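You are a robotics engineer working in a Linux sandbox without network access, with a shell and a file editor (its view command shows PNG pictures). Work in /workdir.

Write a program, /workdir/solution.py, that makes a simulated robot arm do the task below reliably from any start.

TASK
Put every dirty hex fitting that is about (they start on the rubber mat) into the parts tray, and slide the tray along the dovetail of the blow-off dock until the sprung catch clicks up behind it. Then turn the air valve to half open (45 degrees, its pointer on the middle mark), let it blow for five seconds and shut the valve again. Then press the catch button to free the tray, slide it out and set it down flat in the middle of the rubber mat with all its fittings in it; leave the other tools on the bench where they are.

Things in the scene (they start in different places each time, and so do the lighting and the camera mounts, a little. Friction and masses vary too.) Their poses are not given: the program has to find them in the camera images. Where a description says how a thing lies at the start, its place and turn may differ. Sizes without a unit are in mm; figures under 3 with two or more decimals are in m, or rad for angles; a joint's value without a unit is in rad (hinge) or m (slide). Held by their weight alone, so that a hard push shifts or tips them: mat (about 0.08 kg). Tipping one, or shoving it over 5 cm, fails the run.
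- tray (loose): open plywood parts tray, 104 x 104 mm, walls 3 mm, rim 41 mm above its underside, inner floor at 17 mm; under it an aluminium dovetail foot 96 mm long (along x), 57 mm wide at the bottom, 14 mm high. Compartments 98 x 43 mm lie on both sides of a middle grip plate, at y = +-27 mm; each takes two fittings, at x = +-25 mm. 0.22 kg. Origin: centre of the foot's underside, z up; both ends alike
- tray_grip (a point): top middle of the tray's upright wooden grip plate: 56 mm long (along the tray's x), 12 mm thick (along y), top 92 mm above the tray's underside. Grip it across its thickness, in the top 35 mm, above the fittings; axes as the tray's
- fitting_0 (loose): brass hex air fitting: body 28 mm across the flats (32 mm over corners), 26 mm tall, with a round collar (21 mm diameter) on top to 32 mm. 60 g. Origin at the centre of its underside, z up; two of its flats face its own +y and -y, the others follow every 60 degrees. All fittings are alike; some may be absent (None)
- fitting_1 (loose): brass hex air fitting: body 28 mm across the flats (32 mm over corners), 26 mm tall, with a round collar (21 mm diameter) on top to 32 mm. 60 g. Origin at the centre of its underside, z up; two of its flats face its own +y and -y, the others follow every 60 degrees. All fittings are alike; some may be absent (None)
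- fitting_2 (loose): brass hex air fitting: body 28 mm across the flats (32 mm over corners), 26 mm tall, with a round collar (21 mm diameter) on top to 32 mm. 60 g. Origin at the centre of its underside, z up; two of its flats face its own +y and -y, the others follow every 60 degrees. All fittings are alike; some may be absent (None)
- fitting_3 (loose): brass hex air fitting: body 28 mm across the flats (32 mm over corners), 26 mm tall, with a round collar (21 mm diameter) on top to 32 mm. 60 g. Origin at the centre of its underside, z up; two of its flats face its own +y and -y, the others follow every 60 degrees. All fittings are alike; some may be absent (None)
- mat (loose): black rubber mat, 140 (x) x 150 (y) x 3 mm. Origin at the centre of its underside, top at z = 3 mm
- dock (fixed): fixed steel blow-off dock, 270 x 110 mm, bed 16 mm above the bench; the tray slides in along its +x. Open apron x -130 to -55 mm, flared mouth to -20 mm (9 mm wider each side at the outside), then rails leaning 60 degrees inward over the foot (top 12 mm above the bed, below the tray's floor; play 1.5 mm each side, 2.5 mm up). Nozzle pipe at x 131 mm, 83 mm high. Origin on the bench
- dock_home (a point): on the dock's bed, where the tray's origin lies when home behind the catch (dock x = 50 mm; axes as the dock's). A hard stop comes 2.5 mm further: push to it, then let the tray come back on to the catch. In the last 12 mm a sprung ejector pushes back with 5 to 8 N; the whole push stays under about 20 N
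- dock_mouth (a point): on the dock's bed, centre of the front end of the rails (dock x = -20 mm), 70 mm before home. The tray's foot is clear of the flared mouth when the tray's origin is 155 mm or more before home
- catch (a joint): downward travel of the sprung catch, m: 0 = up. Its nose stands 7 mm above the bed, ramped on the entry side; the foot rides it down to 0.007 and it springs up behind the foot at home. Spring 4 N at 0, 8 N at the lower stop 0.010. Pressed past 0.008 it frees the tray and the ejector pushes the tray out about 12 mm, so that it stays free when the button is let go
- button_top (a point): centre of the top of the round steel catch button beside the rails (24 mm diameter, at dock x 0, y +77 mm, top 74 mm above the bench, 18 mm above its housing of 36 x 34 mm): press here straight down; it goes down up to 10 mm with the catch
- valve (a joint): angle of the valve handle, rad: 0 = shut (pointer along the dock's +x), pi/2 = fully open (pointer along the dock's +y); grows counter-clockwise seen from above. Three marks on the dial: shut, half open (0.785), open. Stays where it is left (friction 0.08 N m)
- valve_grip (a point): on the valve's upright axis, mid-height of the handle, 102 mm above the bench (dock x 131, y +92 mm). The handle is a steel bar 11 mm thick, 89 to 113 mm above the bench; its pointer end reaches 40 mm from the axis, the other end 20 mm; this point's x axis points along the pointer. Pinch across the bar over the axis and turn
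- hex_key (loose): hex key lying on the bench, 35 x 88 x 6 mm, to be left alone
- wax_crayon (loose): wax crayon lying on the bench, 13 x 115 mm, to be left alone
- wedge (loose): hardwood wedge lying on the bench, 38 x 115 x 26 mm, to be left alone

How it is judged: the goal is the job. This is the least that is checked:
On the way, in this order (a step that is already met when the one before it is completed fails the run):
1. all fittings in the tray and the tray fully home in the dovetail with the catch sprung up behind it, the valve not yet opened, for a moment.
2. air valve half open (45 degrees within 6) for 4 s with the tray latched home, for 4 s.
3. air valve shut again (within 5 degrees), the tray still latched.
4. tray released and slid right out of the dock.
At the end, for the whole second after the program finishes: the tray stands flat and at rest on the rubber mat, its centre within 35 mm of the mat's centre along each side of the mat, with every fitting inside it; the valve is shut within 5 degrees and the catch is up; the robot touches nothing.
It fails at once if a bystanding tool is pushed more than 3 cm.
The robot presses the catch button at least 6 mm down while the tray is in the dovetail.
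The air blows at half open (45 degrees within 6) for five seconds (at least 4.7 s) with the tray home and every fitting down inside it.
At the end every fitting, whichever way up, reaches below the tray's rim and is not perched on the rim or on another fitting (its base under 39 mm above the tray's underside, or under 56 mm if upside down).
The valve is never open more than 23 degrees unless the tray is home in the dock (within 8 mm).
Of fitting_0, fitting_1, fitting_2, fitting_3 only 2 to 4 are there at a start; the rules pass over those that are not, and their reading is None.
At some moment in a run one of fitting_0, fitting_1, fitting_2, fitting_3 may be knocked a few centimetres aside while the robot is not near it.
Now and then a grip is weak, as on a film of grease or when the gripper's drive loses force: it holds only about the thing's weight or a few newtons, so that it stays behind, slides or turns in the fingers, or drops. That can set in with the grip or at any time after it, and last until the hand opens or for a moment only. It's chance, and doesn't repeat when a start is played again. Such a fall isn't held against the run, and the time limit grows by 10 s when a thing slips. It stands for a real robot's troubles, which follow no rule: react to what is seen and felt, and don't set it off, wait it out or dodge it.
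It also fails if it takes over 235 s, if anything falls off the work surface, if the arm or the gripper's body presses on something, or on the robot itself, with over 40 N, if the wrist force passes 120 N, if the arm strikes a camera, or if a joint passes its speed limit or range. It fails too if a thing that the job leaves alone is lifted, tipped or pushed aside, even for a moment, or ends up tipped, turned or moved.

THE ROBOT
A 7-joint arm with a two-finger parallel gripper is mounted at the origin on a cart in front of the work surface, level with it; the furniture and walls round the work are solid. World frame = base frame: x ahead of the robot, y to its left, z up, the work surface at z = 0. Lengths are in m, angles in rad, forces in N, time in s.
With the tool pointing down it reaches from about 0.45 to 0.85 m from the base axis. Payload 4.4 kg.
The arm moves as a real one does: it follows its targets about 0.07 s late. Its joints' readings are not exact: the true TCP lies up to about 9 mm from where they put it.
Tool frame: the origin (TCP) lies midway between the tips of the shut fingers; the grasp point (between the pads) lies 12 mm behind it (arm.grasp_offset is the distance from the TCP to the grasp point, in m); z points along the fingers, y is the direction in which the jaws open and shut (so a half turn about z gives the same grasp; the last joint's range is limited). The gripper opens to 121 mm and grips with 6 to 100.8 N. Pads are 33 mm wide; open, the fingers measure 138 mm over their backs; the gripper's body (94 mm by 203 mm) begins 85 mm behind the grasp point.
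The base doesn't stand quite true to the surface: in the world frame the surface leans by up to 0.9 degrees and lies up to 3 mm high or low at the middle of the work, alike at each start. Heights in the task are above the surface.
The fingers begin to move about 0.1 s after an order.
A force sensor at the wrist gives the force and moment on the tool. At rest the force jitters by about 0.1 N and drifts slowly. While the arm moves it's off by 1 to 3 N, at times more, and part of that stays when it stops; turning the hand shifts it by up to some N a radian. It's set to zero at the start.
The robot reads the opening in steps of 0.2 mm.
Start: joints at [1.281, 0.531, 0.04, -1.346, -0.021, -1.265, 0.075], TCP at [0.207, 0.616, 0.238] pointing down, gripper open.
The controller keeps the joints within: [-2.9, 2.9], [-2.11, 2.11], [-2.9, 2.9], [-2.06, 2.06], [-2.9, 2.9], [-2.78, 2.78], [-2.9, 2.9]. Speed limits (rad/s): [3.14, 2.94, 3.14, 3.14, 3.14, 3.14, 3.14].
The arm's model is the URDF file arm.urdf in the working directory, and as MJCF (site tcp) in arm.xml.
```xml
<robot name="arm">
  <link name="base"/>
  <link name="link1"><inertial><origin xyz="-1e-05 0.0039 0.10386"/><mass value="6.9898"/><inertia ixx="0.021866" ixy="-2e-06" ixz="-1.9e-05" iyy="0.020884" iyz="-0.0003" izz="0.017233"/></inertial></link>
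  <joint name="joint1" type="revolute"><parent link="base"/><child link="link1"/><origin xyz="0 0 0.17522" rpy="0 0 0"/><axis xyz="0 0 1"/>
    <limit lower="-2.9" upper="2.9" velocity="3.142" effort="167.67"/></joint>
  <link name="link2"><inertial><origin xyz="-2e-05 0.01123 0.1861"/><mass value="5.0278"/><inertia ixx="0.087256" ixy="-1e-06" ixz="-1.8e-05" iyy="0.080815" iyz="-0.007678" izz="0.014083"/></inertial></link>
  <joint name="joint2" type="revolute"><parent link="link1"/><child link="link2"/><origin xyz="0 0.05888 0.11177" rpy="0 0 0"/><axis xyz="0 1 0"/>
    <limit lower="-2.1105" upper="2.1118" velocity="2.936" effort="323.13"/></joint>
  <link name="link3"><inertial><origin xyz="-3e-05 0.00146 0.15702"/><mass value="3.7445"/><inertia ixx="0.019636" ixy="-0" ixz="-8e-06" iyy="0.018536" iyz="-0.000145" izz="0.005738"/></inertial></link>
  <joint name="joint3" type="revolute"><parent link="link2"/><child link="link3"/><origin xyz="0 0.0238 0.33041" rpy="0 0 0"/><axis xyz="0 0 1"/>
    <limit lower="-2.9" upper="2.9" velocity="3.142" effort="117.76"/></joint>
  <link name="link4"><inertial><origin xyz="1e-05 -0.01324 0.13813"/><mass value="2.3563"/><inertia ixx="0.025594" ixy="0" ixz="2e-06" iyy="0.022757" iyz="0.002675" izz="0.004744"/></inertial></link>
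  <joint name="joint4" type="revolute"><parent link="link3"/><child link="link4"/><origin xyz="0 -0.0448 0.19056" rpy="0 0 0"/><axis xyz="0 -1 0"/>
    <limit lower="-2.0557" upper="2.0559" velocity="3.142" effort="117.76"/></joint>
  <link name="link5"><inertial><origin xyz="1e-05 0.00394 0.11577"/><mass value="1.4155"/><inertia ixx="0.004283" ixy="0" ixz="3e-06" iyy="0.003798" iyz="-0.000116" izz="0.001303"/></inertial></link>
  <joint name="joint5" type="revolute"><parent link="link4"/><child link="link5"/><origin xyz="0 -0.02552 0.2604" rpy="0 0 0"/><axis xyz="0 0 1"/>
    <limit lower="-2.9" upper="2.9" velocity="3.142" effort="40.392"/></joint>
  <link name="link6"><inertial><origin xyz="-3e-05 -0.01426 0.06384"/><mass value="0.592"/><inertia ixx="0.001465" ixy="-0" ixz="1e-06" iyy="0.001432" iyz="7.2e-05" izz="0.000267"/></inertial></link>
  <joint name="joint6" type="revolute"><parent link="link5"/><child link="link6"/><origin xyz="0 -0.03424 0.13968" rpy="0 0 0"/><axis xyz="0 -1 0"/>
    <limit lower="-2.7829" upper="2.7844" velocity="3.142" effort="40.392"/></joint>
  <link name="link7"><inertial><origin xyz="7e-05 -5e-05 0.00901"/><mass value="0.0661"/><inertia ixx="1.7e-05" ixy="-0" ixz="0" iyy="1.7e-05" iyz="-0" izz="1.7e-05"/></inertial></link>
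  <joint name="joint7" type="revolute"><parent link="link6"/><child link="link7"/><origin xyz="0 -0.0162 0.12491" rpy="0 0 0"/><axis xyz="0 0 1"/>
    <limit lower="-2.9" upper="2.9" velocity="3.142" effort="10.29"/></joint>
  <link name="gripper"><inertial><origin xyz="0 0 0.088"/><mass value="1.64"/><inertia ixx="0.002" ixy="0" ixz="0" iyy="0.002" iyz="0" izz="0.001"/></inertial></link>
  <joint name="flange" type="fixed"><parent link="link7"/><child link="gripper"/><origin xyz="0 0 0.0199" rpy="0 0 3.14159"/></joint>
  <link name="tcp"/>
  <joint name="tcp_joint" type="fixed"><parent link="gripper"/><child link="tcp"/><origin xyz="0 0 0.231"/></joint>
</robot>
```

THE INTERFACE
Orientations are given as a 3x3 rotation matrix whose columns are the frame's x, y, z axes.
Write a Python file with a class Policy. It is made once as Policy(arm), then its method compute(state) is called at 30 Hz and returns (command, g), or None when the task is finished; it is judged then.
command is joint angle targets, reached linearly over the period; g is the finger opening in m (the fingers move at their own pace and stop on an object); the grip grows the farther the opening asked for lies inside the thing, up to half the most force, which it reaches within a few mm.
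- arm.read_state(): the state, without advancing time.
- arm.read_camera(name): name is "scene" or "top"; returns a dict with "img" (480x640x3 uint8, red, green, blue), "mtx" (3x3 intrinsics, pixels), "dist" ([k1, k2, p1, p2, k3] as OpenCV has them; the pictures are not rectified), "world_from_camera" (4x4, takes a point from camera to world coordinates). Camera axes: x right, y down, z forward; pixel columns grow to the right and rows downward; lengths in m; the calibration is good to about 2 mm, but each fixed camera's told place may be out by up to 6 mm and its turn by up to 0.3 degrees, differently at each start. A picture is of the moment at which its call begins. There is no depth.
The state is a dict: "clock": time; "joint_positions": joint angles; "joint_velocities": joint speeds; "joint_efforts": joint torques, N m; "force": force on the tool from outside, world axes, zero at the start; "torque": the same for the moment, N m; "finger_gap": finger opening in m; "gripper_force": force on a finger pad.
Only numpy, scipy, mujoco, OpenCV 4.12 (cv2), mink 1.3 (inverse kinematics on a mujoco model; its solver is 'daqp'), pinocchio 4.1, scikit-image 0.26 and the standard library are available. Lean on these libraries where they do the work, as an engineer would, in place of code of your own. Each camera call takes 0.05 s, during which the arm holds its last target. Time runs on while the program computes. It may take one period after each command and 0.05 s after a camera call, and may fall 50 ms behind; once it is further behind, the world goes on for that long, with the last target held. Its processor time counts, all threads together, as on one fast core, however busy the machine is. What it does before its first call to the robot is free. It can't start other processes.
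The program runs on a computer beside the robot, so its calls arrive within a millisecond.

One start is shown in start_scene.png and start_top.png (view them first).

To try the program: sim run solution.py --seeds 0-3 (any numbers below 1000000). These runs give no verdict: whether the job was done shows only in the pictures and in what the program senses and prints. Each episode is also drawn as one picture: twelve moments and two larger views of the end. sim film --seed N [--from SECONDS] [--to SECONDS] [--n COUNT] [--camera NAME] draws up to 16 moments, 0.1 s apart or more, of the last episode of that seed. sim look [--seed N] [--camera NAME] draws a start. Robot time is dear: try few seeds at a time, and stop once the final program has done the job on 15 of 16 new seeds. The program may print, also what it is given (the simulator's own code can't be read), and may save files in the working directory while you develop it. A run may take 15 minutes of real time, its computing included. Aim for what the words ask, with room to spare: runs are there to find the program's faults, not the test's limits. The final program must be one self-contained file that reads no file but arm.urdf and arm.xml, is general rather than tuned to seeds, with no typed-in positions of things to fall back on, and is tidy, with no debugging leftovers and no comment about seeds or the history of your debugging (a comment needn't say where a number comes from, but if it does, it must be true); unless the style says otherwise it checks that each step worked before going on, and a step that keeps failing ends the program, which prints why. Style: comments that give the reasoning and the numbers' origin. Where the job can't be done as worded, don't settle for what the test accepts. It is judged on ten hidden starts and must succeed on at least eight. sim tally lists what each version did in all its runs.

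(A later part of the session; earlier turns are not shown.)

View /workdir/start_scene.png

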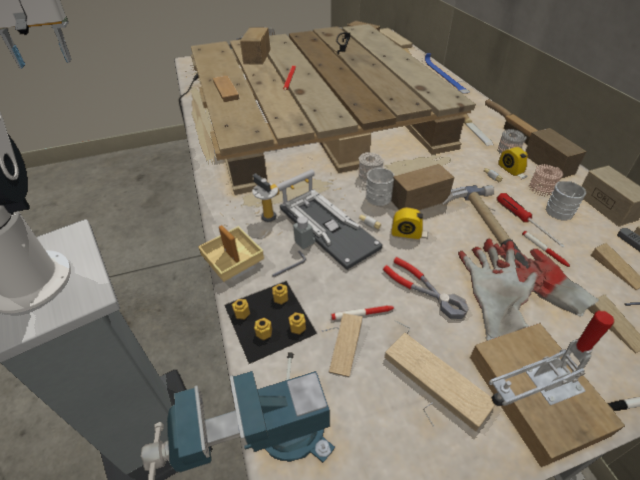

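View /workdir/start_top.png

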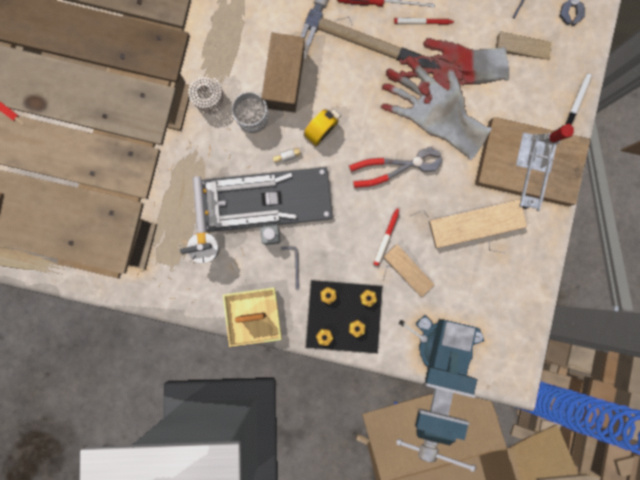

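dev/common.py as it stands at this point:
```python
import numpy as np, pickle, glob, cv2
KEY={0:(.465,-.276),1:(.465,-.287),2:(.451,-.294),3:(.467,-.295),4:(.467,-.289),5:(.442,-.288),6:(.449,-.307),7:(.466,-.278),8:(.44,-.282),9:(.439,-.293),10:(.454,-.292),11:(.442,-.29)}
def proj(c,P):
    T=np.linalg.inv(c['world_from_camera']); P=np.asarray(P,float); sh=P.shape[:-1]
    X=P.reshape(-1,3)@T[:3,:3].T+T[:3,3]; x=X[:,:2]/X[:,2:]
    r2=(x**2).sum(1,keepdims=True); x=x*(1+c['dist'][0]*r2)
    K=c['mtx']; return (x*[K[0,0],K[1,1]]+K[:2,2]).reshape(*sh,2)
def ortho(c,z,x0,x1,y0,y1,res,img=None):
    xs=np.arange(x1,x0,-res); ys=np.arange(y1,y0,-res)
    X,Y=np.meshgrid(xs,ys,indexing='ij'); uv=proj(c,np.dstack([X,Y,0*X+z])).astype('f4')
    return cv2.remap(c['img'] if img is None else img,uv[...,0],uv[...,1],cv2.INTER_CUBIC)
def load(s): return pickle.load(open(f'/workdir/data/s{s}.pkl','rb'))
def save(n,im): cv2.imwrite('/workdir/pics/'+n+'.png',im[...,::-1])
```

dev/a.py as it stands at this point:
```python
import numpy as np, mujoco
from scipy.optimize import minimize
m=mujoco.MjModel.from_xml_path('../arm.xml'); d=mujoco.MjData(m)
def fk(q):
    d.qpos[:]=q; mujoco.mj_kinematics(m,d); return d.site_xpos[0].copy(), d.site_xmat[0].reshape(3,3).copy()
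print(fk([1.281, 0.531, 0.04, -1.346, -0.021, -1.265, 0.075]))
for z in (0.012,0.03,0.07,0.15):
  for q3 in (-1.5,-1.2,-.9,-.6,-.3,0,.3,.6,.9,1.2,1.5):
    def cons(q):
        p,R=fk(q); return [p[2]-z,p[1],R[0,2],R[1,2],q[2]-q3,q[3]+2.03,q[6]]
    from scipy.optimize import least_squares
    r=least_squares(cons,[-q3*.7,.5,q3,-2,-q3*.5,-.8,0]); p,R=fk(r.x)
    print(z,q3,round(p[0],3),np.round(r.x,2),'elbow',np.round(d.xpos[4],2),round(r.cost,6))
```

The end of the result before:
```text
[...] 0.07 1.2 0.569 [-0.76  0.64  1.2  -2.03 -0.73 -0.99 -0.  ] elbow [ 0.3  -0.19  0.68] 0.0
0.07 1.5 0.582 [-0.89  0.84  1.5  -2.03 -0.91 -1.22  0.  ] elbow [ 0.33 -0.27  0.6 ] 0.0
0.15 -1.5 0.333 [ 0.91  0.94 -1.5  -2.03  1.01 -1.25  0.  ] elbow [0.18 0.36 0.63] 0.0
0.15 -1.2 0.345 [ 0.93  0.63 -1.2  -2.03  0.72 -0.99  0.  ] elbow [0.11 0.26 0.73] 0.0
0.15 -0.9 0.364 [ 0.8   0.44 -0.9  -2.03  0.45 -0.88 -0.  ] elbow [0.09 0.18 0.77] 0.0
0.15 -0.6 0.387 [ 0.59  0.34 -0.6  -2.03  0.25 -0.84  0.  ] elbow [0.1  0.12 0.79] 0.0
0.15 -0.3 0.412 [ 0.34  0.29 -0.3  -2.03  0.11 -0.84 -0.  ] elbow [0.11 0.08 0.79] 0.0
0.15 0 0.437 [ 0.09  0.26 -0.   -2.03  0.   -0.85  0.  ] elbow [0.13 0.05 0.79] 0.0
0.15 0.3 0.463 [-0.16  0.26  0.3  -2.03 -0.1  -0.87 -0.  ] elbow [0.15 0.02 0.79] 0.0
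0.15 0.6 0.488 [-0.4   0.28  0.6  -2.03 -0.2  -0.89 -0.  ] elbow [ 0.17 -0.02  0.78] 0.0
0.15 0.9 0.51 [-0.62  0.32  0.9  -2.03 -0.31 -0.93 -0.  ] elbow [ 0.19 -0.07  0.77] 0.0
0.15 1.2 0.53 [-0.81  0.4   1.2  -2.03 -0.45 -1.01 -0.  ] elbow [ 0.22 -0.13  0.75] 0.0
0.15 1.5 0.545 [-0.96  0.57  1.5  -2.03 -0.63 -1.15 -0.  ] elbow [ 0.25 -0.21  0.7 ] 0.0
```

```bash
cd /workdir/dev; cat > probe.py <<'E'
import numpy as np, mujoco, mink, pickle, time
DT=1/30
def Rd(yaw):
    c,s=np.cos(yaw),np.sin(yaw); return np.array([[c,s,0],[s,-c,0],[0,0,-1.]])
class Policy:
    def __init__(s, arm):
        s.arm=arm; s.m=mujoco.MjModel.from_xml_path('arm.xml'); s.cfg=mink.Configuration(s.m); s.d=mujoco.MjData(s.m)
        s.task=mink.FrameTask('tcp','site',1.,.3); s.post=mink.PostureTask(s.m,[0,0,.1,0,0,0,0]); s.lim=[mink.ConfigurationLimit(s.m)]
        s.gen=s.run(); s.log=[]; s.pics={}; s.tag=''
    def fk(s,q):
        s.d.qpos[:]=q; mujoco.mj_kinematics(s.m,s.d); return s.d.site_xpos[0].copy()
    def ik(s,p,yaw,n=3):
        s.cfg.update(s.q); s.task.set_target(mink.SE3.from_rotation_and_translation(mink.SO3.from_matrix(Rd(yaw)),p))
        s.post.set_target(np.array([0,0,s.q3,0,0,0,0.]))
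        for _ in range(n): s.cfg.integrate_inplace(mink.solve_ik(s.cfg,[s.task,s.post],1,'daqp',1e-7,limits=s.lim),1)
        s.q=s.cfg.q.copy()
    def compute(s,st):
        s.st=st
        try: next(s.gen)
        except StopIteration:
            pickle.dump((s.log,s.pics),open('/workdir/data/probe.pkl','wb')); return None
        s.log.append((s.tag,st['clock'],s.p.copy(),s.fk(st['joint_positions']),st['force'].copy(),st['torque'].copy(),st['finger_gap'],st['gripper_force'],s.g,s.q.copy(),st['joint_efforts'].copy()))
        return s.q,s.g
    def move(s,p,yaw,T,q3=-1.):
        p0,y0,a=s.p.copy(),s.yaw,s.q3; n=int(T/DT)
        for i in range(1,n+1):
            u=i/n; u=u**3*(10-15*u+6*u*u); s.p=p0+u*(np.array(p)-p0); s.yaw=y0+u*(yaw-y0); s.q3=a+u*(q3-a); s.ik(s.p,s.yaw); yield
    def wait(s,T):
        for _ in range(int(T/DT)): yield
    def snap(s,n):
        yield from s.wait(.3); s.pics[n]={c:s.arm.read_camera(c) for c in('top','scene')}; print(n,s.q.round(2))
    def touch(s,v,lim,dist):
        yield from s.wait(.3); f0=s.st['force'].copy(); v=np.array(v,float); p0=s.p.copy()
        while np.linalg.norm(s.st['force']-f0)<lim and np.linalg.norm(s.p-p0)<dist:
            s.p=s.p+v*DT; s.ik(s.p,s.yaw); yield
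        yield from s.wait(.6)
    def run(s):
        s.q=s.st['joint_positions'].copy(); s.p=s.fk(s.q); s.yaw=1.247; s.q3=s.q[2]; s.g=.121
        s.tag='go'; yield from s.move([.5,.1,.3],np.pi/2,2.5); yield from s.snap('a')
        yield from s.move([.45,-.55,.3],0,2.5); s.g=.03; yield from s.wait(1); yield from s.snap('b')
        yield from s.move([.45,-.55,.3],1.1,1.2);  yield from s.snap('c')
        s.g=0; yield from s.move([.63,-.305,.1],np.pi/2,2); yield from s.move([.63,-.305,.04],np.pi/2,1);yield from s.snap('d')
        s.tag='z'; yield from s.touch([0,0,-.012],8,.04)
        s.tag='go'; yield from s.move([.63,-.305,.11],np.pi/2,1); yield from s.move([.568,-.205,.11],np.pi/2,1); yield from s.move([.568,-.205,.09],np.pi/2,.6);yield from s.snap('e')
        s.tag='btn'; yield from s.touch([0,0,-.012],14,.04); zb=s.p[2]
        s.tag='go'; yield from s.move([.568,-.205,.11],np.pi/2,1); s.g=.06; yield from s.wait(.8)
        yield from s.move([.568,-.205,zb+.002],np.pi/2,1); yield from s.snap('f')
        s.tag='pinch'; f0=s.st['force'].copy()
        while s.g>.02 and np.linalg.norm(s.st['force']-f0)<4:
            s.g-=.02*DT; yield
        yield from s.wait(.6); s.g=.06; yield from s.wait(.6)
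        s.tag='go'; yield from s.move([.568,-.205,.2],np.pi/2,1); yield from s.move([.45,-.02,.25],np.pi/2,1.2); yield from s.snap('g')
        yield from s.move([.45,.12,.25],np.pi/2,1.); yield from s.snap('h')
E
cd ..; sim run dev/probe.py --seeds 0; cd dev; cat > a.py <<'E'
from common import *
log,pics=pickle.load(open('../data/probe.pkl','rb'))
save('o',np.vstack([np.hstack([pics[k]['scene']['img'] for k in 'bcd']),np.hstack([pics[k]['top']['img'] for k in 'agh']),np.hstack([pics['f']['scene']['img'],pics['f']['top']['img'],pics['d']['top']['img']])]))
np.set_printoptions(precision=2,suppress=True,linewidth=200)
for i,l in enumerate(log):
    if (l[0]=='go' and i%10==0) or (l[0]!='go' and i%2==0): print(l[0],'%.2f'%l[1],l[2]*1e3,(l[3]-l[2])*1e3,l[4],l[5],'%.1f %.1f %.1f'%(l[6]*1e3,l[8]*1e3,l[7]))
E
python3 a.py
```

View /workdir/pics/o.png

```text
seed 0: ran (31.97 s)
  peaks (forces smoothed over 0.04 s; joint_speed as a share of its limit): {'wrist_N': 18.61, 'joint_speed': 0.55}
  printed:
    a [ 0.87  0.58 -1.   -1.45  0.49 -1.37 -1.72]
    b [-0.54  0.94 -1.   -0.82  0.75 -1.66 -1.2 ]
    c [-0.54  0.94 -1.   -0.82  0.75 -1.66 -2.3 ]
    d [-0.02  1.18 -1.   -1.18  0.96 -1.25 -2.55]
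    e [ 0.19  1.   -1.   -1.45  0.87 -1.18 -2.51]
    f [ 0.19  1.03 -1.   -1.46  0.91 -1.15 -2.54]
    g [ 0.72  0.51 -1.   -1.68  0.46 -1.2  -1.96]
    h [ 1.    0.55 -1.   -1.64  0.48 -1.22 -1.68]
seed 0 drawn, picture: /workdir/pics/film_13_0.png
1 run
go 0.00 [206.62 615.92 238.21] [-0.01  0.01 -0.  ] [0. 0. 0.] [-0. -0. -0.] 121.0 121.0 0.0
go 0.33 [213.95 603.03 239.75] [-4.79  7.39 -1.19] [-0.67  0.99 -0.02] [ 0.08  0.04 -0.01] 121.0 121.0 0.0
go 0.67 [247.   544.92 246.71] [-12.85  21.19  -2.62] [-0.72  1.36  0.18] [ 0.09  0.05 -0.01] 121.0 121.0 0.0
go 1.00 [306.58 440.14 259.26] [-19.04  32.25  -3.35] [-0.28  0.79 -0.68] [ 0.06  0.02 -0.01] 121.0 121.0 0.0
go 1.33 [378.83 313.08 274.48] [-19.9   35.34  -3.1 ] [-1.19  0.32 -0.36] [-0.01  0.02 -0.02] 121.0 121.0 0.0
go 1.67 [444.1  198.3  288.23] [-16.52  27.49  -2.3 ] [ 0.51 -0.86  0.13] [-0.05 -0.02 -0.02] 121.0 121.0 0.0
go 2.00 [485.86 124.86 297.02] [-8.71 13.42 -1.34] [ 0.17 -0.82  0.24] [-0.07 -0.04  0.  ] 121.0 121.0 0.0
go 2.33 [499.59 100.72 299.91] [-1.65  0.79 -0.18] [ 0.16 -0.03 -0.  ] [-0.06 -0.03 -0.  ] 121.0 121.0 0.0
go 2.67 [500. 100. 300.] [-0.17  0.04  0.28] [-0.38  0.06 -0.11] [-0.01  0.01 -0.  ] 121.0 121.0 0.0
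go 3.10 [499.65  95.43 300.  ] [0.39 4.23 0.04] [-0.24  0.78 -0.01] [ 0.03  0.01 -0.  ] 121.0 121.0 0.0
go 3.43 [495.98  47.71 300.  ] [ 1.44 19.75 -0.1 ] [-0.24  1.3   0.53] [ 0.09 -0.    0.01] 121.0 121.0 0.0
go 3.77 [487.46 -63.08 300.  ] [ 2.62 36.27  0.39] [0.16 0.63 0.24] [ 0.06 -0.02 -0.01] 121.0 121.0 0.0
go 4.10 [ 475.62 -216.88  300.  ] [ 2.55 43.67  0.89] [ 0.57 -0.26 -0.02] [ 0.   -0.02  0.01] 121.0 121.0 0.0
go 4.43 [ 463.62 -372.9   300.  ] [ 1.47 38.89  0.6 ] [-0.27 -0.45 -0.11] [-0.08 -0.04 -0.  ] 121.0 121.0 0.0
go 4.77 [ 454.66 -489.39  300.  ] [-0.74 23.75 -0.03] [-0.28 -2.33  0.22] [-0.14 -0.06 -0.  ] 121.0 121.0 0.0
go 5.10 [ 450.51 -543.32  300.  ] [-2.77  5.84 -0.32] [ 0.01 -1.35 -0.61] [-0.16 -0.07 -0.02] 121.0 121.0 0.0
go 5.43 [ 450. -550.  300.] [-0.65 -0.31  0.37] [ 0.59 -0.48  0.01] [-0.08 -0.05 -0.02] 121.0 30.0 0.0
go 5.77 [ 450. -550.  300.] [0.06 0.14 0.34] [ 0.65 -0.62 -0.18] [-0.08 -0.05 -0.01] 84.2 30.0 0.0
go 6.10 [ 450. -550.  300.] [0.17 0.15 0.  ] [ 0.62 -0.4   0.06] [-0.08 -0.05 -0.01] 32.7 30.0 0.0
go 6.43 [ 450. -550.  300.] [ 0.18  0.15 -0.01] [ 0.55 -0.61 -0.02] [-0.07 -0.07 -0.01] 30.0 30.0 0.0
go 6.87 [ 450. -550.  300.] [ 0.18  0.15 -0.02] [ 0.55 -0.57 -0.15] [-0.06 -0.07 -0.  ] 30.0 30.0 0.0
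go 7.20 [ 450. -550.  300.] [ 0.18  0.15 -0.02] [ 0.38 -0.31 -0.04] [-0.06 -0.04 -0.03] 30.0 30.0 0.0
go 7.53 [ 450. -550.  300.] [ 0.19  0.15 -0.02] [ 0.41  0.25 -0.13] [-0.04 -0.05 -0.  ] 30.0 30.0 0.0
go 7.87 [ 450. -550.  300.] [ 0.19  0.15 -0.02] [0.18 0.06 0.21] [-0.02 -0.04  0.01] 30.0 30.0 0.0
go 8.20 [ 450. -550.  300.] [ 0.18  0.15 -0.02] [ 0.17  0.04 -0.03] [-0.04 -0.02  0.  ] 30.0 30.0 0.0
go 8.63 [ 453.46 -545.29  296.16] [-2.52 -3.4   3.03] [-0.18 -0.76  0.11] [-0.06  0.01 -0.  ] 14.8 0.0 0.0
go 8.97 [ 479.35 -510.05  267.38] [-10.08 -13.55  11.02] [-0.76 -1.38  1.23] [-0.1   0.02 -0.01] 0.5 0.0 0.0
go 9.30 [ 528.78 -442.77  212.46] [-14.99 -19.9   17.16] [-0.5  -0.63 -0.2 ] [-0.05 -0.   -0.01] 0.5 0.0 0.0
go 9.63 [ 582.91 -369.09  152.32] [-13.37 -17.41  15.72] [ 0.98 -0.24  0.21] [ 0.   -0.04  0.01] 0.5 0.0 0.0
go 9.97 [ 619.57 -319.19  111.58] [-6.73 -8.19  7.89] [-0.85  0.96 -1.14] [ 0.03 -0.06  0.  ] 0.5 0.0 0.0
go 10.30 [ 629.94 -305.09  100.07] [-1.03 -1.06  0.71] [-0.01  0.12 -0.05] [ 0.02 -0.04  0.01] 0.5 0.0 0.0
go 10.63 [ 630.   -305.     92.69] [ 0.27 -0.79  5.83] [ 0.03 -0.42  1.02] [-0.03 -0.01 -0.01] 0.5 0.0 0.0
go 10.97 [ 630.   -305.     59.05] [-0.19 -0.24  9.51] [-0.11  0.23 -0.04] [-0.02 -0.01  0.01] 0.5 0.0 0.0
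go 11.30 [ 630.   -305.     40.16] [-0.4  -0.02  0.89] [-0.5  -0.14 -0.36] [-0.01 -0.    0.  ] 0.5 0.0 0.0
go 11.63 [ 630. -305.   40.] [-0.12 -0.08 -0.22] [-0.49 -0.02  0.26] [-0.02 -0.   -0.02] 0.5 0.0 0.0
z 11.70 [ 630. -305.   40.] [-0.09 -0.08 -0.15] [-0.39  0.03 -0.08] [-0.03 -0.01 -0.01] 0.5 0.0 0.0
z 11.87 [ 630. -305.   40.] [-0.04 -0.08 -0.  ] [-0.48 -0.04  0.23] [-0.01  0.01 -0.01] 0.5 0.0 0.0
z 11.93 [ 630. -305.   40.] [-0.03 -0.08  0.03] [-0.22  0.06  0.06] [-0.02 -0.01 -0.01] 0.5 0.0 0.0
z 12.00 [ 630. -305.   40.] [-0.02 -0.09  0.05] [-0.3   0.12  0.07] [-0.01 -0.01 -0.01] 0.5 0.0 0.0
z 12.07 [ 630. -305.   40.] [-0.01 -0.08  0.06] [-0.1  -0.11  0.06] [-0.02 -0.02  0.01] 0.5 0.0 0.0
z 12.13 [ 630.  -305.    39.2] [-0.02 -0.08  0.85] [-0.4   0.05 -0.08] [-0.01 -0.    0.02] 0.5 0.0 0.0
z 12.20 [ 630.  -305.    38.4] [ 0.21 -0.08  1.6 ] [-0.14  0.09  0.22] [-0.02  0.    0.  ] 0.5 0.0 0.0
z 12.27 [ 630.  -305.    37.6] [ 0.42 -0.12  2.06] [-0.42 -0.04  0.22] [-0.01 -0.01 -0.01] 0.5 0.0 0.0
z 12.33 [ 630.  -305.    36.8] [ 0.38 -0.14  2.06] [-0.17  0.35  0.44] [-0.   -0.    0.01] 0.5 0.0 0.0
z 12.40 [ 630. -305.   36.] [ 0.24 -0.16  1.81] [-0.59  0.23  0.09] [-0.02 -0.    0.  ] 0.5 0.0 0.0
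z 12.47 [ 630.  -305.    35.2] [ 0.1  -0.18  1.55] [-0.45  0.34  0.17] [-0.01  0.    0.01] 0.5 0.0 0.0
z 12.53 [ 630.  -305.    34.4] [ 0.04 -0.13  1.35] [-0.21  0.47  0.28] [-0.02 -0.01  0.01] 0.5 0.0 0.0
z 12.60 [ 630.  -305.    33.6] [ 0.04 -0.03  1.2 ] [0.05 0.23 0.25] [-0.02 -0.01  0.  ] 0.5 0.0 0.0
z 12.67 [ 630.  -305.    32.8] [0.04 0.05 1.1 ] [-0.5  -0.05  0.05] [-0.02 -0.02  0.01] 0.5 0.0 0.0
z 12.73 [ 630. -305.   32.] [0.05 0.07 1.07] [-0.43  0.08  0.15] [-0.01 -0.02  0.  ] 0.5 0.0 0.0
z 12.80 [ 630.  -305.    31.2] [0.04 0.06 1.06] [-0.26  0.31  0.2 ] [-0.01 -0.03 -0.  ] 0.5 0.0 0.0
z 12.87 [ 630.  -305.    30.4] [0.03 0.05 1.06] [-0.31  0.01  0.19] [-0.03 -0.01  0.01] 0.5 0.0 0.0
z 12.93 [ 630.  -305.    29.6] [0.02 0.04 1.05] [-0.33  0.09  0.12] [-0.02 -0.   -0.01] 0.5 0.0 0.0
z 13.00 [ 630.  -305.    28.8] [0.02 0.03 1.04] [-0.13 -0.12  0.12] [-0.03 -0.01 -0.  ] 0.5 0.0 0.0
z 13.07 [ 630. -305.   28.] [0.02 0.04 1.04] [0.04 0.17 0.2 ] [-0.03 -0.01  0.01] 0.5 0.0 0.0
z 13.13 [ 630.  -305.    27.2] [0.02 0.03 1.04] [-0.32  0.1   0.4 ] [-0.01 -0.    0.01] 0.5 0.0 0.0
z 13.20 [ 630.  -305.    26.4] [0.01 0.03 1.03] [-0.22  0.13  0.35] [-0.01 -0.   -0.  ] 0.5 0.0 0.0
z 13.27 [ 630.  -305.    25.6] [0.02 0.03 1.04] [-0.42  0.15  0.05] [-0.02 -0.01  0.01] 0.5 0.0 0.0
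z 13.33 [ 630.  -305.    24.8] [0.01 0.03 1.03] [-0.41  0.03  0.06] [-0.02 -0.    0.  ] 0.5 0.0 0.0
z 13.40 [ 630. -305.   24.] [0.01 0.03 1.04] [-0.4   0.05  0.14] [-0.01 -0.    0.01] 0.5 0.0 0.0
z 13.47 [ 630.  -305.    23.2] [0.01 0.03 1.03] [-0.51  0.28  0.14] [-0.03 -0.    0.01] 0.5 0.0 0.0
z 13.53 [ 630.  -305.    22.4] [0.01 0.03 1.04] [-0.36  0.36 -0.02] [-0.02 -0.01 -0.  ] 0.5 0.0 0.0
z 13.60 [ 630.  -305.    21.6] [0.01 0.03 1.03] [-0.44  0.04  0.05] [-0.02 -0.   -0.01] 0.5 0.0 0.0
z 13.67 [ 630.  -305.    20.8] [0.01 0.03 1.03] [-0.18  0.06  0.05] [-0.02  0.   -0.01] 0.5 0.0 0.0
z 13.73 [ 630. -305.   20.] [0.01 0.03 1.03] [-0.18  0.14  0.26] [-0.   -0.02  0.01] 0.5 0.0 0.0
z 13.80 [ 630.  -305.    19.2] [0.01 0.03 1.03] [-0.43 -0.15  0.27] [-0.02 -0.01  0.01] 0.5 0.0 0.0
z 13.87 [ 630.  -305.    18.8] [0.01 0.02 0.79] [-1.23  1.81 11.01] [ 0.28  0.21 -0.01] 0.5 0.0 5.3
z 13.93 [ 630.  -305.    18.8] [0.   0.03 0.78] [-1.23  1.68 12.  ] [ 0.19  0.21 -0.01] 0.5 0.0 5.8
z 14.00 [ 630.  -305.    18.8] [-0.    0.03  0.77] [-1.27  1.23 11.45] [ 0.13  0.22 -0.02] 0.5 0.0 5.7
z 14.07 [ 630.  -305.    18.8] [0.01 0.03 0.78] [-1.43  1.16 11.44] [ 0.11  0.25 -0.  ] 0.5 0.0 5.6
z 14.13 [ 630.  -305.    18.8] [0.01 0.03 0.78] [-1.27  1.17 11.43] [ 0.11  0.23 -0.01] 0.5 0.0 5.6
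z 14.20 [ 630.  -305.    18.8] [0.   0.02 0.78] [-1.27  1.23 11.42] [ 0.11  0.24 -0.01] 0.5 0.0 5.6
z 14.27 [ 630.  -305.    18.8] [0.   0.03 0.77] [-1.63  1.01 11.55] [ 0.11  0.24 -0.01] 0.5 0.0 5.6
z 14.33 [ 630.  -305.    18.8] [0.01 0.03 0.77] [-1.35  1.18 11.42] [ 0.09  0.24 -0.03] 0.5 0.0 5.6
z 14.40 [ 630.  -305.    18.8] [0.01 0.04 0.77] [-1.28  1.14 11.3 ] [ 0.11  0.24 -0.02] 0.5 0.0 5.6
go 14.73 [ 630.   -305.     33.67] [ -0.74   0.22 -10.89] [-0.53 -0.06 -1.23] [-0.02  0.01 -0.  ] 0.5 0.0 0.0
go 15.07 [ 630.   -305.     86.14] [  0.68   0.8  -13.68] [-0.46  0.38  0.56] [-0.03 -0.02 -0.  ] 0.5 0.0 0.0
go 15.40 [ 630.   -305.    109.97] [ 0.45  0.05 -0.55] [-0.3  -0.01  0.8 ] [-0.03 -0.   -0.  ] 0.5 0.0 0.0
go 15.73 [ 619.89 -288.69  110.  ] [  4.99 -11.31  -1.4 ] [ 0.96 -1.1  -0.02] [-0.15 -0.09  0.  ] 0.5 0.0 0.0
go 16.07 [ 584.22 -231.16  110.  ] [  9.12 -16.29  -0.59] [ 0.15 -0.29  0.11] [ 0.   -0.    0.01] 0.5 0.0 0.0
go 16.40 [ 568.02 -205.04  110.  ] [ 1.1  -0.01  0.3 ] [-1.16  0.63  0.07] [ 0.07  0.04 -0.01] 0.5 0.0 0.0
go 16.73 [ 568. -205.  100.] [ 0.3  -0.33  5.91] [-0.19  0.42  0.79] [-0.02 -0.02  0.  ] 0.5 0.0 0.0
go 17.07 [ 568. -205.   90.] [-0.52 -0.17 -0.71] [-0.28 -0.08 -0.39] [-0.02  0.   -0.01] 0.5 0.0 0.0
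btn 17.50 [ 568. -205.   90.] [-0.15 -0.12 -0.1 ] [-0.41 -0.09  0.17] [-0.03 -0.01 -0.01] 0.5 0.0 0.0
btn 17.57 [ 568. -205.   90.] [-0.12 -0.1  -0.07] [-0.34  0.06 -0.2 ] [-0.02 -0.01 -0.01] 0.5 0.0 0.0
btn 17.63 [ 568. -205.   90.] [-0.11 -0.09 -0.07] [-0.27  0.03 -0.03] [-0.03  0.    0.  ] 0.5 0.0 0.0
btn 17.70 [ 568. -205.   90.] [-0.1  -0.08 -0.06] [-0.25 -0.02  0.02] [-0.01 -0.    0.02] 0.5 0.0 0.0
btn 17.77 [ 568.  -205.    89.6] [-0.1  -0.09  0.35] [-0.45 -0.11  0.04] [-0.02 -0.01 -0.  ] 0.5 0.0 0.0
btn 17.83 [ 568.  -205.    88.8] [-0.   -0.05  1.13] [-0.59  0.09 -0.01] [-0.02  0.01  0.  ] 0.5 0.0 0.0
btn 17.90 [ 568. -205.   88.] [ 0.46 -0.04  1.78] [-0.22  0.19  0.23] [-0.04 -0.02 -0.  ] 0.5 0.0 0.0
btn 17.97 [ 568.  -205.    87.2] [ 0.59 -0.02  1.94] [-0.29  0.07  0.36] [-0.01 -0.01 -0.01] 0.5 0.0 0.0
btn 18.03 [ 568.  -205.    86.4] [0.44 0.   1.76] [-0.26  0.01  0.27] [-0.02 -0.    0.  ] 0.5 0.0 0.0
btn 18.10 [ 568.  -205.    85.6] [0.28 0.02 1.51] [-0.29 -0.05  0.11] [-0.03 -0.    0.01] 0.5 0.0 0.0
btn 18.17 [ 568.  -205.    84.8] [0.17 0.03 1.31] [-0.2   0.19 -0.04] [-0.02 -0.01 -0.01] 0.5 0.0 0.0
btn 18.23 [ 568. -205.   84.] [0.11 0.05 1.19] [-0.43 -0.3  -0.01] [-0.02 -0.    0.  ] 0.5 0.0 0.0
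btn 18.30 [ 568.  -205.    83.2] [0.08 0.07 1.12] [ 0.09 -0.09  0.16] [-0.01 -0.02 -0.  ] 0.5 0.0 0.0
btn 18.37 [ 568.  -205.    82.4] [0.06 0.08 1.09] [-0.32 -0.14  0.31] [-0.02 -0.01 -0.01] 0.5 0.0 0.0
btn 18.43 [ 568.  -205.    81.6] [0.06 0.1  1.07] [-0.46 -0.01  0.24] [-0.03 -0.   -0.01] 0.5 0.0 0.0
btn 18.50 [ 568.  -205.    80.8] [0.07 0.13 1.06] [-0.37 -0.18  0.2 ] [-0.02 -0.    0.  ] 0.5 0.0 0.0
btn 18.57 [ 568. -205.   80.] [0.07 0.15 1.06] [-0.36  0.17  0.36] [-0.01  0.    0.01] 0.5 0.0 0.0
btn 18.63 [ 568.  -205.    79.2] [0.07 0.17 1.05] [-0.25  0.09 -0.17] [-0.01 -0.01 -0.  ] 0.5 0.0 0.0
btn 18.70 [ 568.  -205.    78.4] [0.08 0.2  1.05] [-0.12  0.02  0.05] [-0.01 -0.    0.  ] 0.5 0.0 0.0
btn 18.77 [ 568.  -205.    77.6] [0.08 0.22 1.05] [-0.47  0.03  0.08] [-0.02 -0.    0.  ] 0.5 0.0 0.0
btn 18.83 [ 568.  -205.    76.8] [0.09 0.24 1.04] [-0.4   0.45  0.21] [-0.01 -0.02  0.01] 0.5 0.0 0.0
btn 18.90 [ 568. -205.   76.] [0.08 0.18 1.05] [-0.18  0.01  0.03] [-0.02 -0.01 -0.  ] 0.5 0.0 0.0
btn 18.97 [ 568.  -205.    75.2] [0.05 0.12 1.04] [-0.39  0.18  0.01] [-0.02 -0.01  0.01] 0.5 0.0 0.0
btn 19.03 [ 568.  -205.    74.4] [0.03 0.09 1.04] [-0.31 -0.04  0.01] [-0.03 -0.02 -0.01] 0.5 0.0 0.0
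btn 19.10 [ 568.  -205.    73.6] [-0.01  0.03  1.27] [-0.52  1.04  4.03] [ 0.21  0.12 -0.01] 0.5 0.0 1.9
btn 19.17 [ 568.  -205.    72.8] [-0.01  0.01  1.48] [-0.73  1.39  4.32] [ 0.26  0.15 -0.01] 0.5 0.0 2.0
btn 19.23 [ 568. -205.   72.] [-0.01  0.    1.5 ] [-1.11  1.68  4.8 ] [ 0.27  0.17 -0.01] 0.5 0.0 2.2
btn 19.30 [ 568.  -205.    71.2] [-0.01 -0.01  1.47] [-1.3   1.42  4.86] [ 0.28  0.19 -0.01] 0.5 0.0 2.4
btn 19.37 [ 568.  -205.    70.4] [-0.   -0.03  1.43] [-1.23  1.51  4.92] [ 0.33  0.19 -0.  ] 0.5 0.0 2.5
btn 19.43 [ 568.  -205.    69.6] [-0.01 -0.05  1.39] [-1.09  1.89  5.53] [ 0.35  0.17 -0.  ] 0.5 0.0 2.7
btn 19.50 [ 568.  -205.    68.8] [-0.01 -0.05  1.4 ] [-1.08  1.83  5.82] [ 0.35  0.18 -0.  ] 0.5 0.0 2.8
btn 19.57 [ 568. -205.   68.] [-0.01 -0.06  1.42] [-0.93  1.69  6.31] [ 0.37  0.18 -0.01] 0.5 0.0 3.0
btn 19.63 [ 568.  -205.    67.2] [-0.   -0.08  1.45] [-1.01  2.13  6.49] [ 0.36  0.2  -0.  ] 0.5 0.0 3.1
btn 19.70 [ 568.  -205.    66.4] [-0.   -0.08  1.47] [-1.07  1.81  6.51] [ 0.36  0.21 -0.01] 0.5 0.0 3.3
btn 19.77 [ 568.  -205.    65.6] [-0.   -0.09  1.5 ] [-1.11  1.82  7.16] [ 0.36  0.22 -0.  ] 0.5 0.0 3.5
btn 19.83 [ 568.  -205.    64.8] [-0.01 -0.1   1.52] [-1.35  1.82  7.28] [0.36 0.23 0.  ] 0.5 0.0 3.6
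btn 19.90 [ 568. -205.   64.] [-0.   -0.11  1.55] [-1.67  1.8   7.63] [ 0.35  0.24 -0.02] 0.5 0.0 3.8
btn 19.97 [ 568.  -205.    63.6] [-0.09 -0.15  1.3 ] [-2.04  3.01 15.46] [ 0.63  0.43 -0.01] 0.5 0.0 7.7
btn 20.03 [ 568.  -205.    63.6] [-0.1  -0.27  1.24] [-3.5   6.3  18.41] [1.43 0.78 0.  ] 0.5 0.0 9.2
btn 20.10 [ 568.  -205.    63.6] [-0.09 -0.25  1.27] [-3.48  6.04 17.59] [ 1.34  0.73 -0.  ] 0.5 0.0 8.7
btn 20.17 [ 568.  -205.    63.6] [-0.09 -0.26  1.26] [-3.42  6.03 17.69] [ 1.33  0.72 -0.02] 0.5 0.0 8.7
btn 20.23 [ 568.  -205.    63.6] [-0.09 -0.26  1.26] [-3.24  5.95 17.55] [1.33 0.73 0.01] 0.5 0.0 8.7
btn 20.30 [ 568.  -205.    63.6] [-0.1  -0.26  1.26] [-3.38  5.96 17.77] [1.33 0.73 0.  ] 0.5 0.0 8.7
btn 20.37 [ 568.  -205.    63.6] [-0.09 -0.25  1.26] [-3.4   5.95 17.79] [1.32 0.72 0.  ] 0.5 0.0 8.7
btn 20.43 [ 568.  -205.    63.6] [-0.09 -0.26  1.27] [-3.21  5.92 17.63] [1.33 0.73 0.  ] 0.5 0.0 8.7
btn 20.50 [ 568.  -205.    63.6] [-0.09 -0.26  1.26] [-3.17  6.01 17.61] [1.33 0.73 0.  ] 0.5 0.0 8.7
go 20.83 [ 568.   -205.     71.17] [-0.07 -0.39 -4.96] [0.54 3.78 6.89] [ 0.84 -0.26  0.02] 0.5 0.0 3.6
go 21.17 [ 568.   -205.     97.86] [-0.86 -1.41 -7.91] [0.02 0.12 0.15] [-0.02  0.    0.  ] 0.5 0.0 0.0
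go 21.50 [ 568.   -205.    109.98] [ 0.08 -0.42 -0.29] [-0.33  0.2   0.08] [-0.   -0.02  0.01] 0.5 0.0 0.0
go 21.83 [ 568. -205.  110.] [0.02 0.08 0.04] [-0.27  0.25 -0.24] [-0.02 -0.01 -0.01] 21.1 60.0 0.0
go 22.17 [ 568. -205.  110.] [0.01 0.1  0.04] [-0.29  0.11 -0.18] [-0.01 -0.    0.  ] 59.5 60.0 0.0
go 22.50 [ 568.   -205.    108.42] [0.02 0.07 1.44] [-0.18  0.21 -0.04] [-0.02 -0.02  0.01] 60.0 60.0 0.0
go 22.83 [ 568.  -205.    87.8] [0.31 0.44 7.45] [0.09 0.45 0.28] [-0.02 -0.   -0.  ] 60.0 60.0 0.0
go 23.17 [ 568.   -205.     67.18] [-0.13  0.61  2.64] [-0.54  0.35 -0.42] [-0.01 -0.01 -0.  ] 60.0 60.0 0.0
go 23.50 [ 568.  -205.    65.6] [-0.06  0.1  -0.26] [-0.15  0.18  0.17] [-0.02 -0.    0.01] 60.0 60.0 0.0
pinch 23.80 [ 568.  -205.    65.6] [-0.06  0.06 -0.23] [-0.23  0.16  0.21] [-0.02 -0.01  0.01] 60.0 58.7 0.0
pinch 23.87 [ 568.  -205.    65.6] [-0.03  0.06 -0.17] [-0.42  0.3   0.09] [-0.02  0.   -0.  ] 60.0 57.3 0.0
pinch 23.93 [ 568.  -205.    65.6] [-0.01  0.07 -0.12] [-0.19  0.17  0.  ] [-0.02 -0.   -0.  ] 59.0 56.0 0.0
pinch 24.00 [ 568.  -205.    65.6] [-0.    0.06 -0.08] [-0.45  0.09  0.06] [-0.01 -0.   -0.  ] 57.8 54.7 0.0
pinch 24.07 [ 568.  -205.    65.6] [ 0.01  0.06 -0.07] [-0.41  0.22  0.19] [-0.   -0.02 -0.  ] 56.6 53.3 0.0
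pinch 24.13 [ 568.  -205.    65.6] [ 0.02  0.07 -0.06] [-0.21  0.16 -0.01] [-0.01 -0.01 -0.01] 55.4 52.0 0.0
pinch 24.20 [ 568.  -205.    65.6] [ 0.01  0.07 -0.05] [-0.17  0.13  0.1 ] [-0.02 -0.01  0.  ] 54.0 50.7 0.0
pinch 24.27 [ 568.  -205.    65.6] [ 0.01  0.07 -0.06] [-0.37  0.2   0.14] [-0.02 -0.02 -0.  ] 52.8 49.3 0.0
pinch 24.33 [ 568.  -205.    65.6] [ 0.02  0.07 -0.05] [-0.16  0.04  0.08] [-0.01 -0.01  0.01] 51.3 48.0 0.0
pinch 24.40 [ 568.  -205.    65.6] [ 0.02  0.07 -0.05] [-0.27  0.09 -0.03] [-0.01 -0.01 -0.01] 50.1 46.7 0.0
pinch 24.47 [ 568.  -205.    65.6] [ 0.02  0.07 -0.05] [-0.26  0.16  0.11] [-0.01 -0.01 -0.01] 48.6 45.3 0.0
pinch 24.53 [ 568.  -205.    65.6] [ 0.01  0.07 -0.05] [-0.26  0.06  0.07] [-0.02 -0.01 -0.01] 47.4 44.0 0.0
pinch 24.60 [ 568.  -205.    65.6] [ 0.02  0.07 -0.05] [-0.18  0.18  0.05] [-0.01 -0.    0.  ] 46.0 42.7 0.0
pinch 24.67 [ 568.  -205.    65.6] [ 0.01  0.07 -0.06] [-0.32  0.16 -0.04] [-0.01 -0.   -0.01] 44.8 41.3 0.0
pinch 24.73 [ 568.  -205.    65.6] [ 0.02  0.07 -0.05] [-0.38  0.08  0.12] [-0.03  0.   -0.01] 43.3 40.0 0.0
pinch 24.80 [ 568.  -205.    65.6] [ 0.01  0.07 -0.05] [-0.15  0.43  0.07] [-0.02 -0.01  0.01] 42.1 38.7 0.0
pinch 24.87 [ 568.  -205.    65.6] [ 0.02  0.07 -0.05] [-0.25  0.04 -0.02] [-0.01 -0.01 -0.01] 40.7 37.3 0.0
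pinch 24.93 [ 568.  -205.    65.6] [ 0.02  0.07 -0.05] [-0.32  0.25  0.09] [-0.01 -0.02  0.  ] 39.2 36.0 0.0
pinch 25.00 [ 568.  -205.    65.6] [ 0.02  0.07 -0.05] [-0.39  0.2   0.06] [-0.   -0.01  0.  ] 38.0 34.7 0.0
pinch 25.07 [ 568.  -205.    65.6] [ 0.02  0.07 -0.05] [-0.2   0.28  0.16] [-0.   -0.01  0.  ] 36.5 33.3 0.0
pinch 25.13 [ 568.  -205.    65.6] [ 0.02  0.07 -0.05] [-0.23  0.23  0.03] [-0.03 -0.01 -0.  ] 35.3 32.0 0.0
pinch 25.20 [ 568.  -205.    65.6] [ 0.03  0.08 -0.05] [-0.24  0.16  0.09] [-0.02 -0.01 -0.01] 33.9 30.7 0.0
pinch 25.27 [ 568.  -205.    65.6] [ 0.02  0.07 -0.05] [-0.24  0.07 -0.07] [-0.01 -0.01  0.  ] 32.7 29.3 0.0
pinch 25.33 [ 568.  -205.    65.6] [ 0.01  0.07 -0.05] [-0.26  0.22 -0.04] [-0.03 -0.01  0.  ] 31.2 28.0 0.0
pinch 25.40 [ 568.  -205.    65.6] [ 0.02  0.07 -0.05] [-0.24 -0.03  0.02] [-0.02 -0.01 -0.  ] 30.0 26.7 0.0
pinch 25.47 [ 568.  -205.    65.6] [-0.46  0.02 -0.15] [-3.86  0.64  1.95] [ 0.13  0.92 -0.03] 28.8 26.0 1.9
pinch 25.53 [ 568.  -205.    65.6] [-1.09 -0.   -0.27] [-5.44  0.8   2.86] [ 0.15  1.26 -0.04] 27.3 26.0 2.5
pinch 25.60 [ 568.  -205.    65.6] [-1.55 -0.01 -0.32] [-6.42  0.81  3.25] [ 0.19  1.55 -0.04] 26.4 26.0 3.1
pinch 25.67 [ 568.  -205.    65.6] [-1.67 -0.02 -0.31] [-6.32  0.97  3.39] [ 0.2   1.53 -0.04] 26.1 26.0 3.1
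pinch 25.73 [ 568.  -205.    65.6] [-1.7  -0.01 -0.31] [-6.43  0.97  3.54] [ 0.2   1.55 -0.05] 26.1 26.0 3.1
pinch 25.80 [ 568.  -205.    65.6] [-1.71 -0.02 -0.32] [-6.59  0.99  3.28] [ 0.2   1.55 -0.04] 26.1 26.0 3.1
pinch 25.87 [ 568.  -205.    65.6] [-1.7  -0.02 -0.31] [-6.51  1.06  3.4 ] [ 0.21  1.55 -0.04] 26.1 26.0 3.1
pinch 25.93 [ 568.  -205.    65.6] [-1.71 -0.02 -0.31] [-6.3   0.87  3.39] [ 0.2   1.56 -0.06] 26.1 26.0 3.1
pinch 26.00 [ 568.  -205.    65.6] [-1.7  -0.02 -0.31] [-6.31  1.11  3.3 ] [ 0.21  1.55 -0.04] 26.1 26.0 3.1
pinch 26.07 [ 568.  -205.    65.6] [-1.71 -0.02 -0.32] [-6.39  0.96  3.45] [ 0.2   1.55 -0.04] 26.1 60.0 3.1
pinch 26.13 [ 568.  -205.    65.6] [-1.71 -0.02 -0.32] [-6.59  1.04  3.17] [ 0.21  1.56 -0.04] 26.1 60.0 3.1
pinch 26.20 [ 568.  -205.    65.6] [-1.36 -0.02 -0.33] [-0.54 -0.04  0.05] [-0.02 -0.01  0.01] 28.1 60.0 0.0
pinch 26.27 [ 568.  -205.    65.6] [-0.94 -0.02 -0.36] [-0.24  0.11  0.09] [-0.01 -0.03 -0.01] 36.3 60.0 0.0
pinch 26.33 [ 568.  -205.    65.6] [-0.94 -0.02 -0.36] [-0.2   0.18  0.05] [ 0.   -0.02 -0.  ] 46.7 60.0 0.0
pinch 26.40 [ 568.  -205.    65.6] [-0.95 -0.02 -0.37] [-0.32  0.18  0.1 ] [ 0.01 -0.02 -0.  ] 56.1 60.0 0.0
pinch 26.47 [ 568.  -205.    65.6] [-0.95 -0.02 -0.36] [-0.15  0.1   0.07] [-0.   -0.01  0.  ] 59.0 60.0 0.0
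pinch 26.53 [ 568.  -205.    65.6] [-0.95 -0.02 -0.36] [-0.25  0.04  0.07] [-0.02 -0.01 -0.  ] 59.8 60.0 0.0
pinch 26.60 [ 568.  -205.    65.6] [-0.95 -0.03 -0.36] [-0.42 -0.02  0.02] [-0.02 -0.    0.  ] 60.0 60.0 0.0
go 26.93 [ 568.   -205.     87.52] [ -0.91  -0.56 -14.3 ] [-0.19  0.39 -1.71] [ 0.   -0.01  0.  ] 60.0 60.0 0.0
go 27.27 [ 568.   -205.    164.84] [  0.09  -0.68 -20.41] [ 0.06 -0.03  0.06] [-0.03 -0.   -0.01] 60.0 60.0 0.0
go 27.60 [ 568.   -205.    199.95] [ 0.69  0.31 -0.73] [-0.31  0.2   1.22] [ 0.   -0.01 -0.01] 60.0 60.0 0.0
go 27.93 [ 555.79 -185.85  205.18] [  6.53 -13.41  -4.78] [ 0.23 -2.04 -0.67] [-0.16 -0.1   0.  ] 60.0 60.0 0.0
go 28.27 [ 502.87 -102.88  227.6 ] [ 15.78 -27.36  -7.85] [-0.99 -0.23 -0.73] [-0.05 -0.03  0.01] 60.0 60.0 0.0
go 28.60 [456.34 -29.94 247.31] [  7.81 -12.13  -2.97] [-0.8   1.04 -0.45] [0.1  0.07 0.  ] 60.0 60.0 0.0
go 28.93 [450. -20. 250.] [-0.15  0.85  0.37] [-0.1   0.36 -0.02] [ 0.01 -0.01 -0.  ] 60.0 60.0 0.0
go 29.37 [450.   -17.31 250.  ] [-0.19 -3.37 -0.32] [-0.25 -0.2   0.08] [-0.03 -0.01  0.  ] 60.0 60.0 0.0
go 29.70 [450.    41.28 250.  ] [ -0.15 -24.36  -0.27] [-0.04 -0.84 -0.9 ] [-0.1   0.02 -0.01] 60.0 60.0 0.0
go 30.03 [450.   111.89 250.  ] [ -0.06 -13.28  -0.17] [-0.33  0.8  -0.12] [0.11 0.   0.01] 60.0 60.0 0.0
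go 30.37 [450. 120. 250.] [-0.13 -0.15 -0.22] [-0.3  -0.07  0.2 ] [-0.01 -0.01 -0.01] 60.0 60.0 0.0
```

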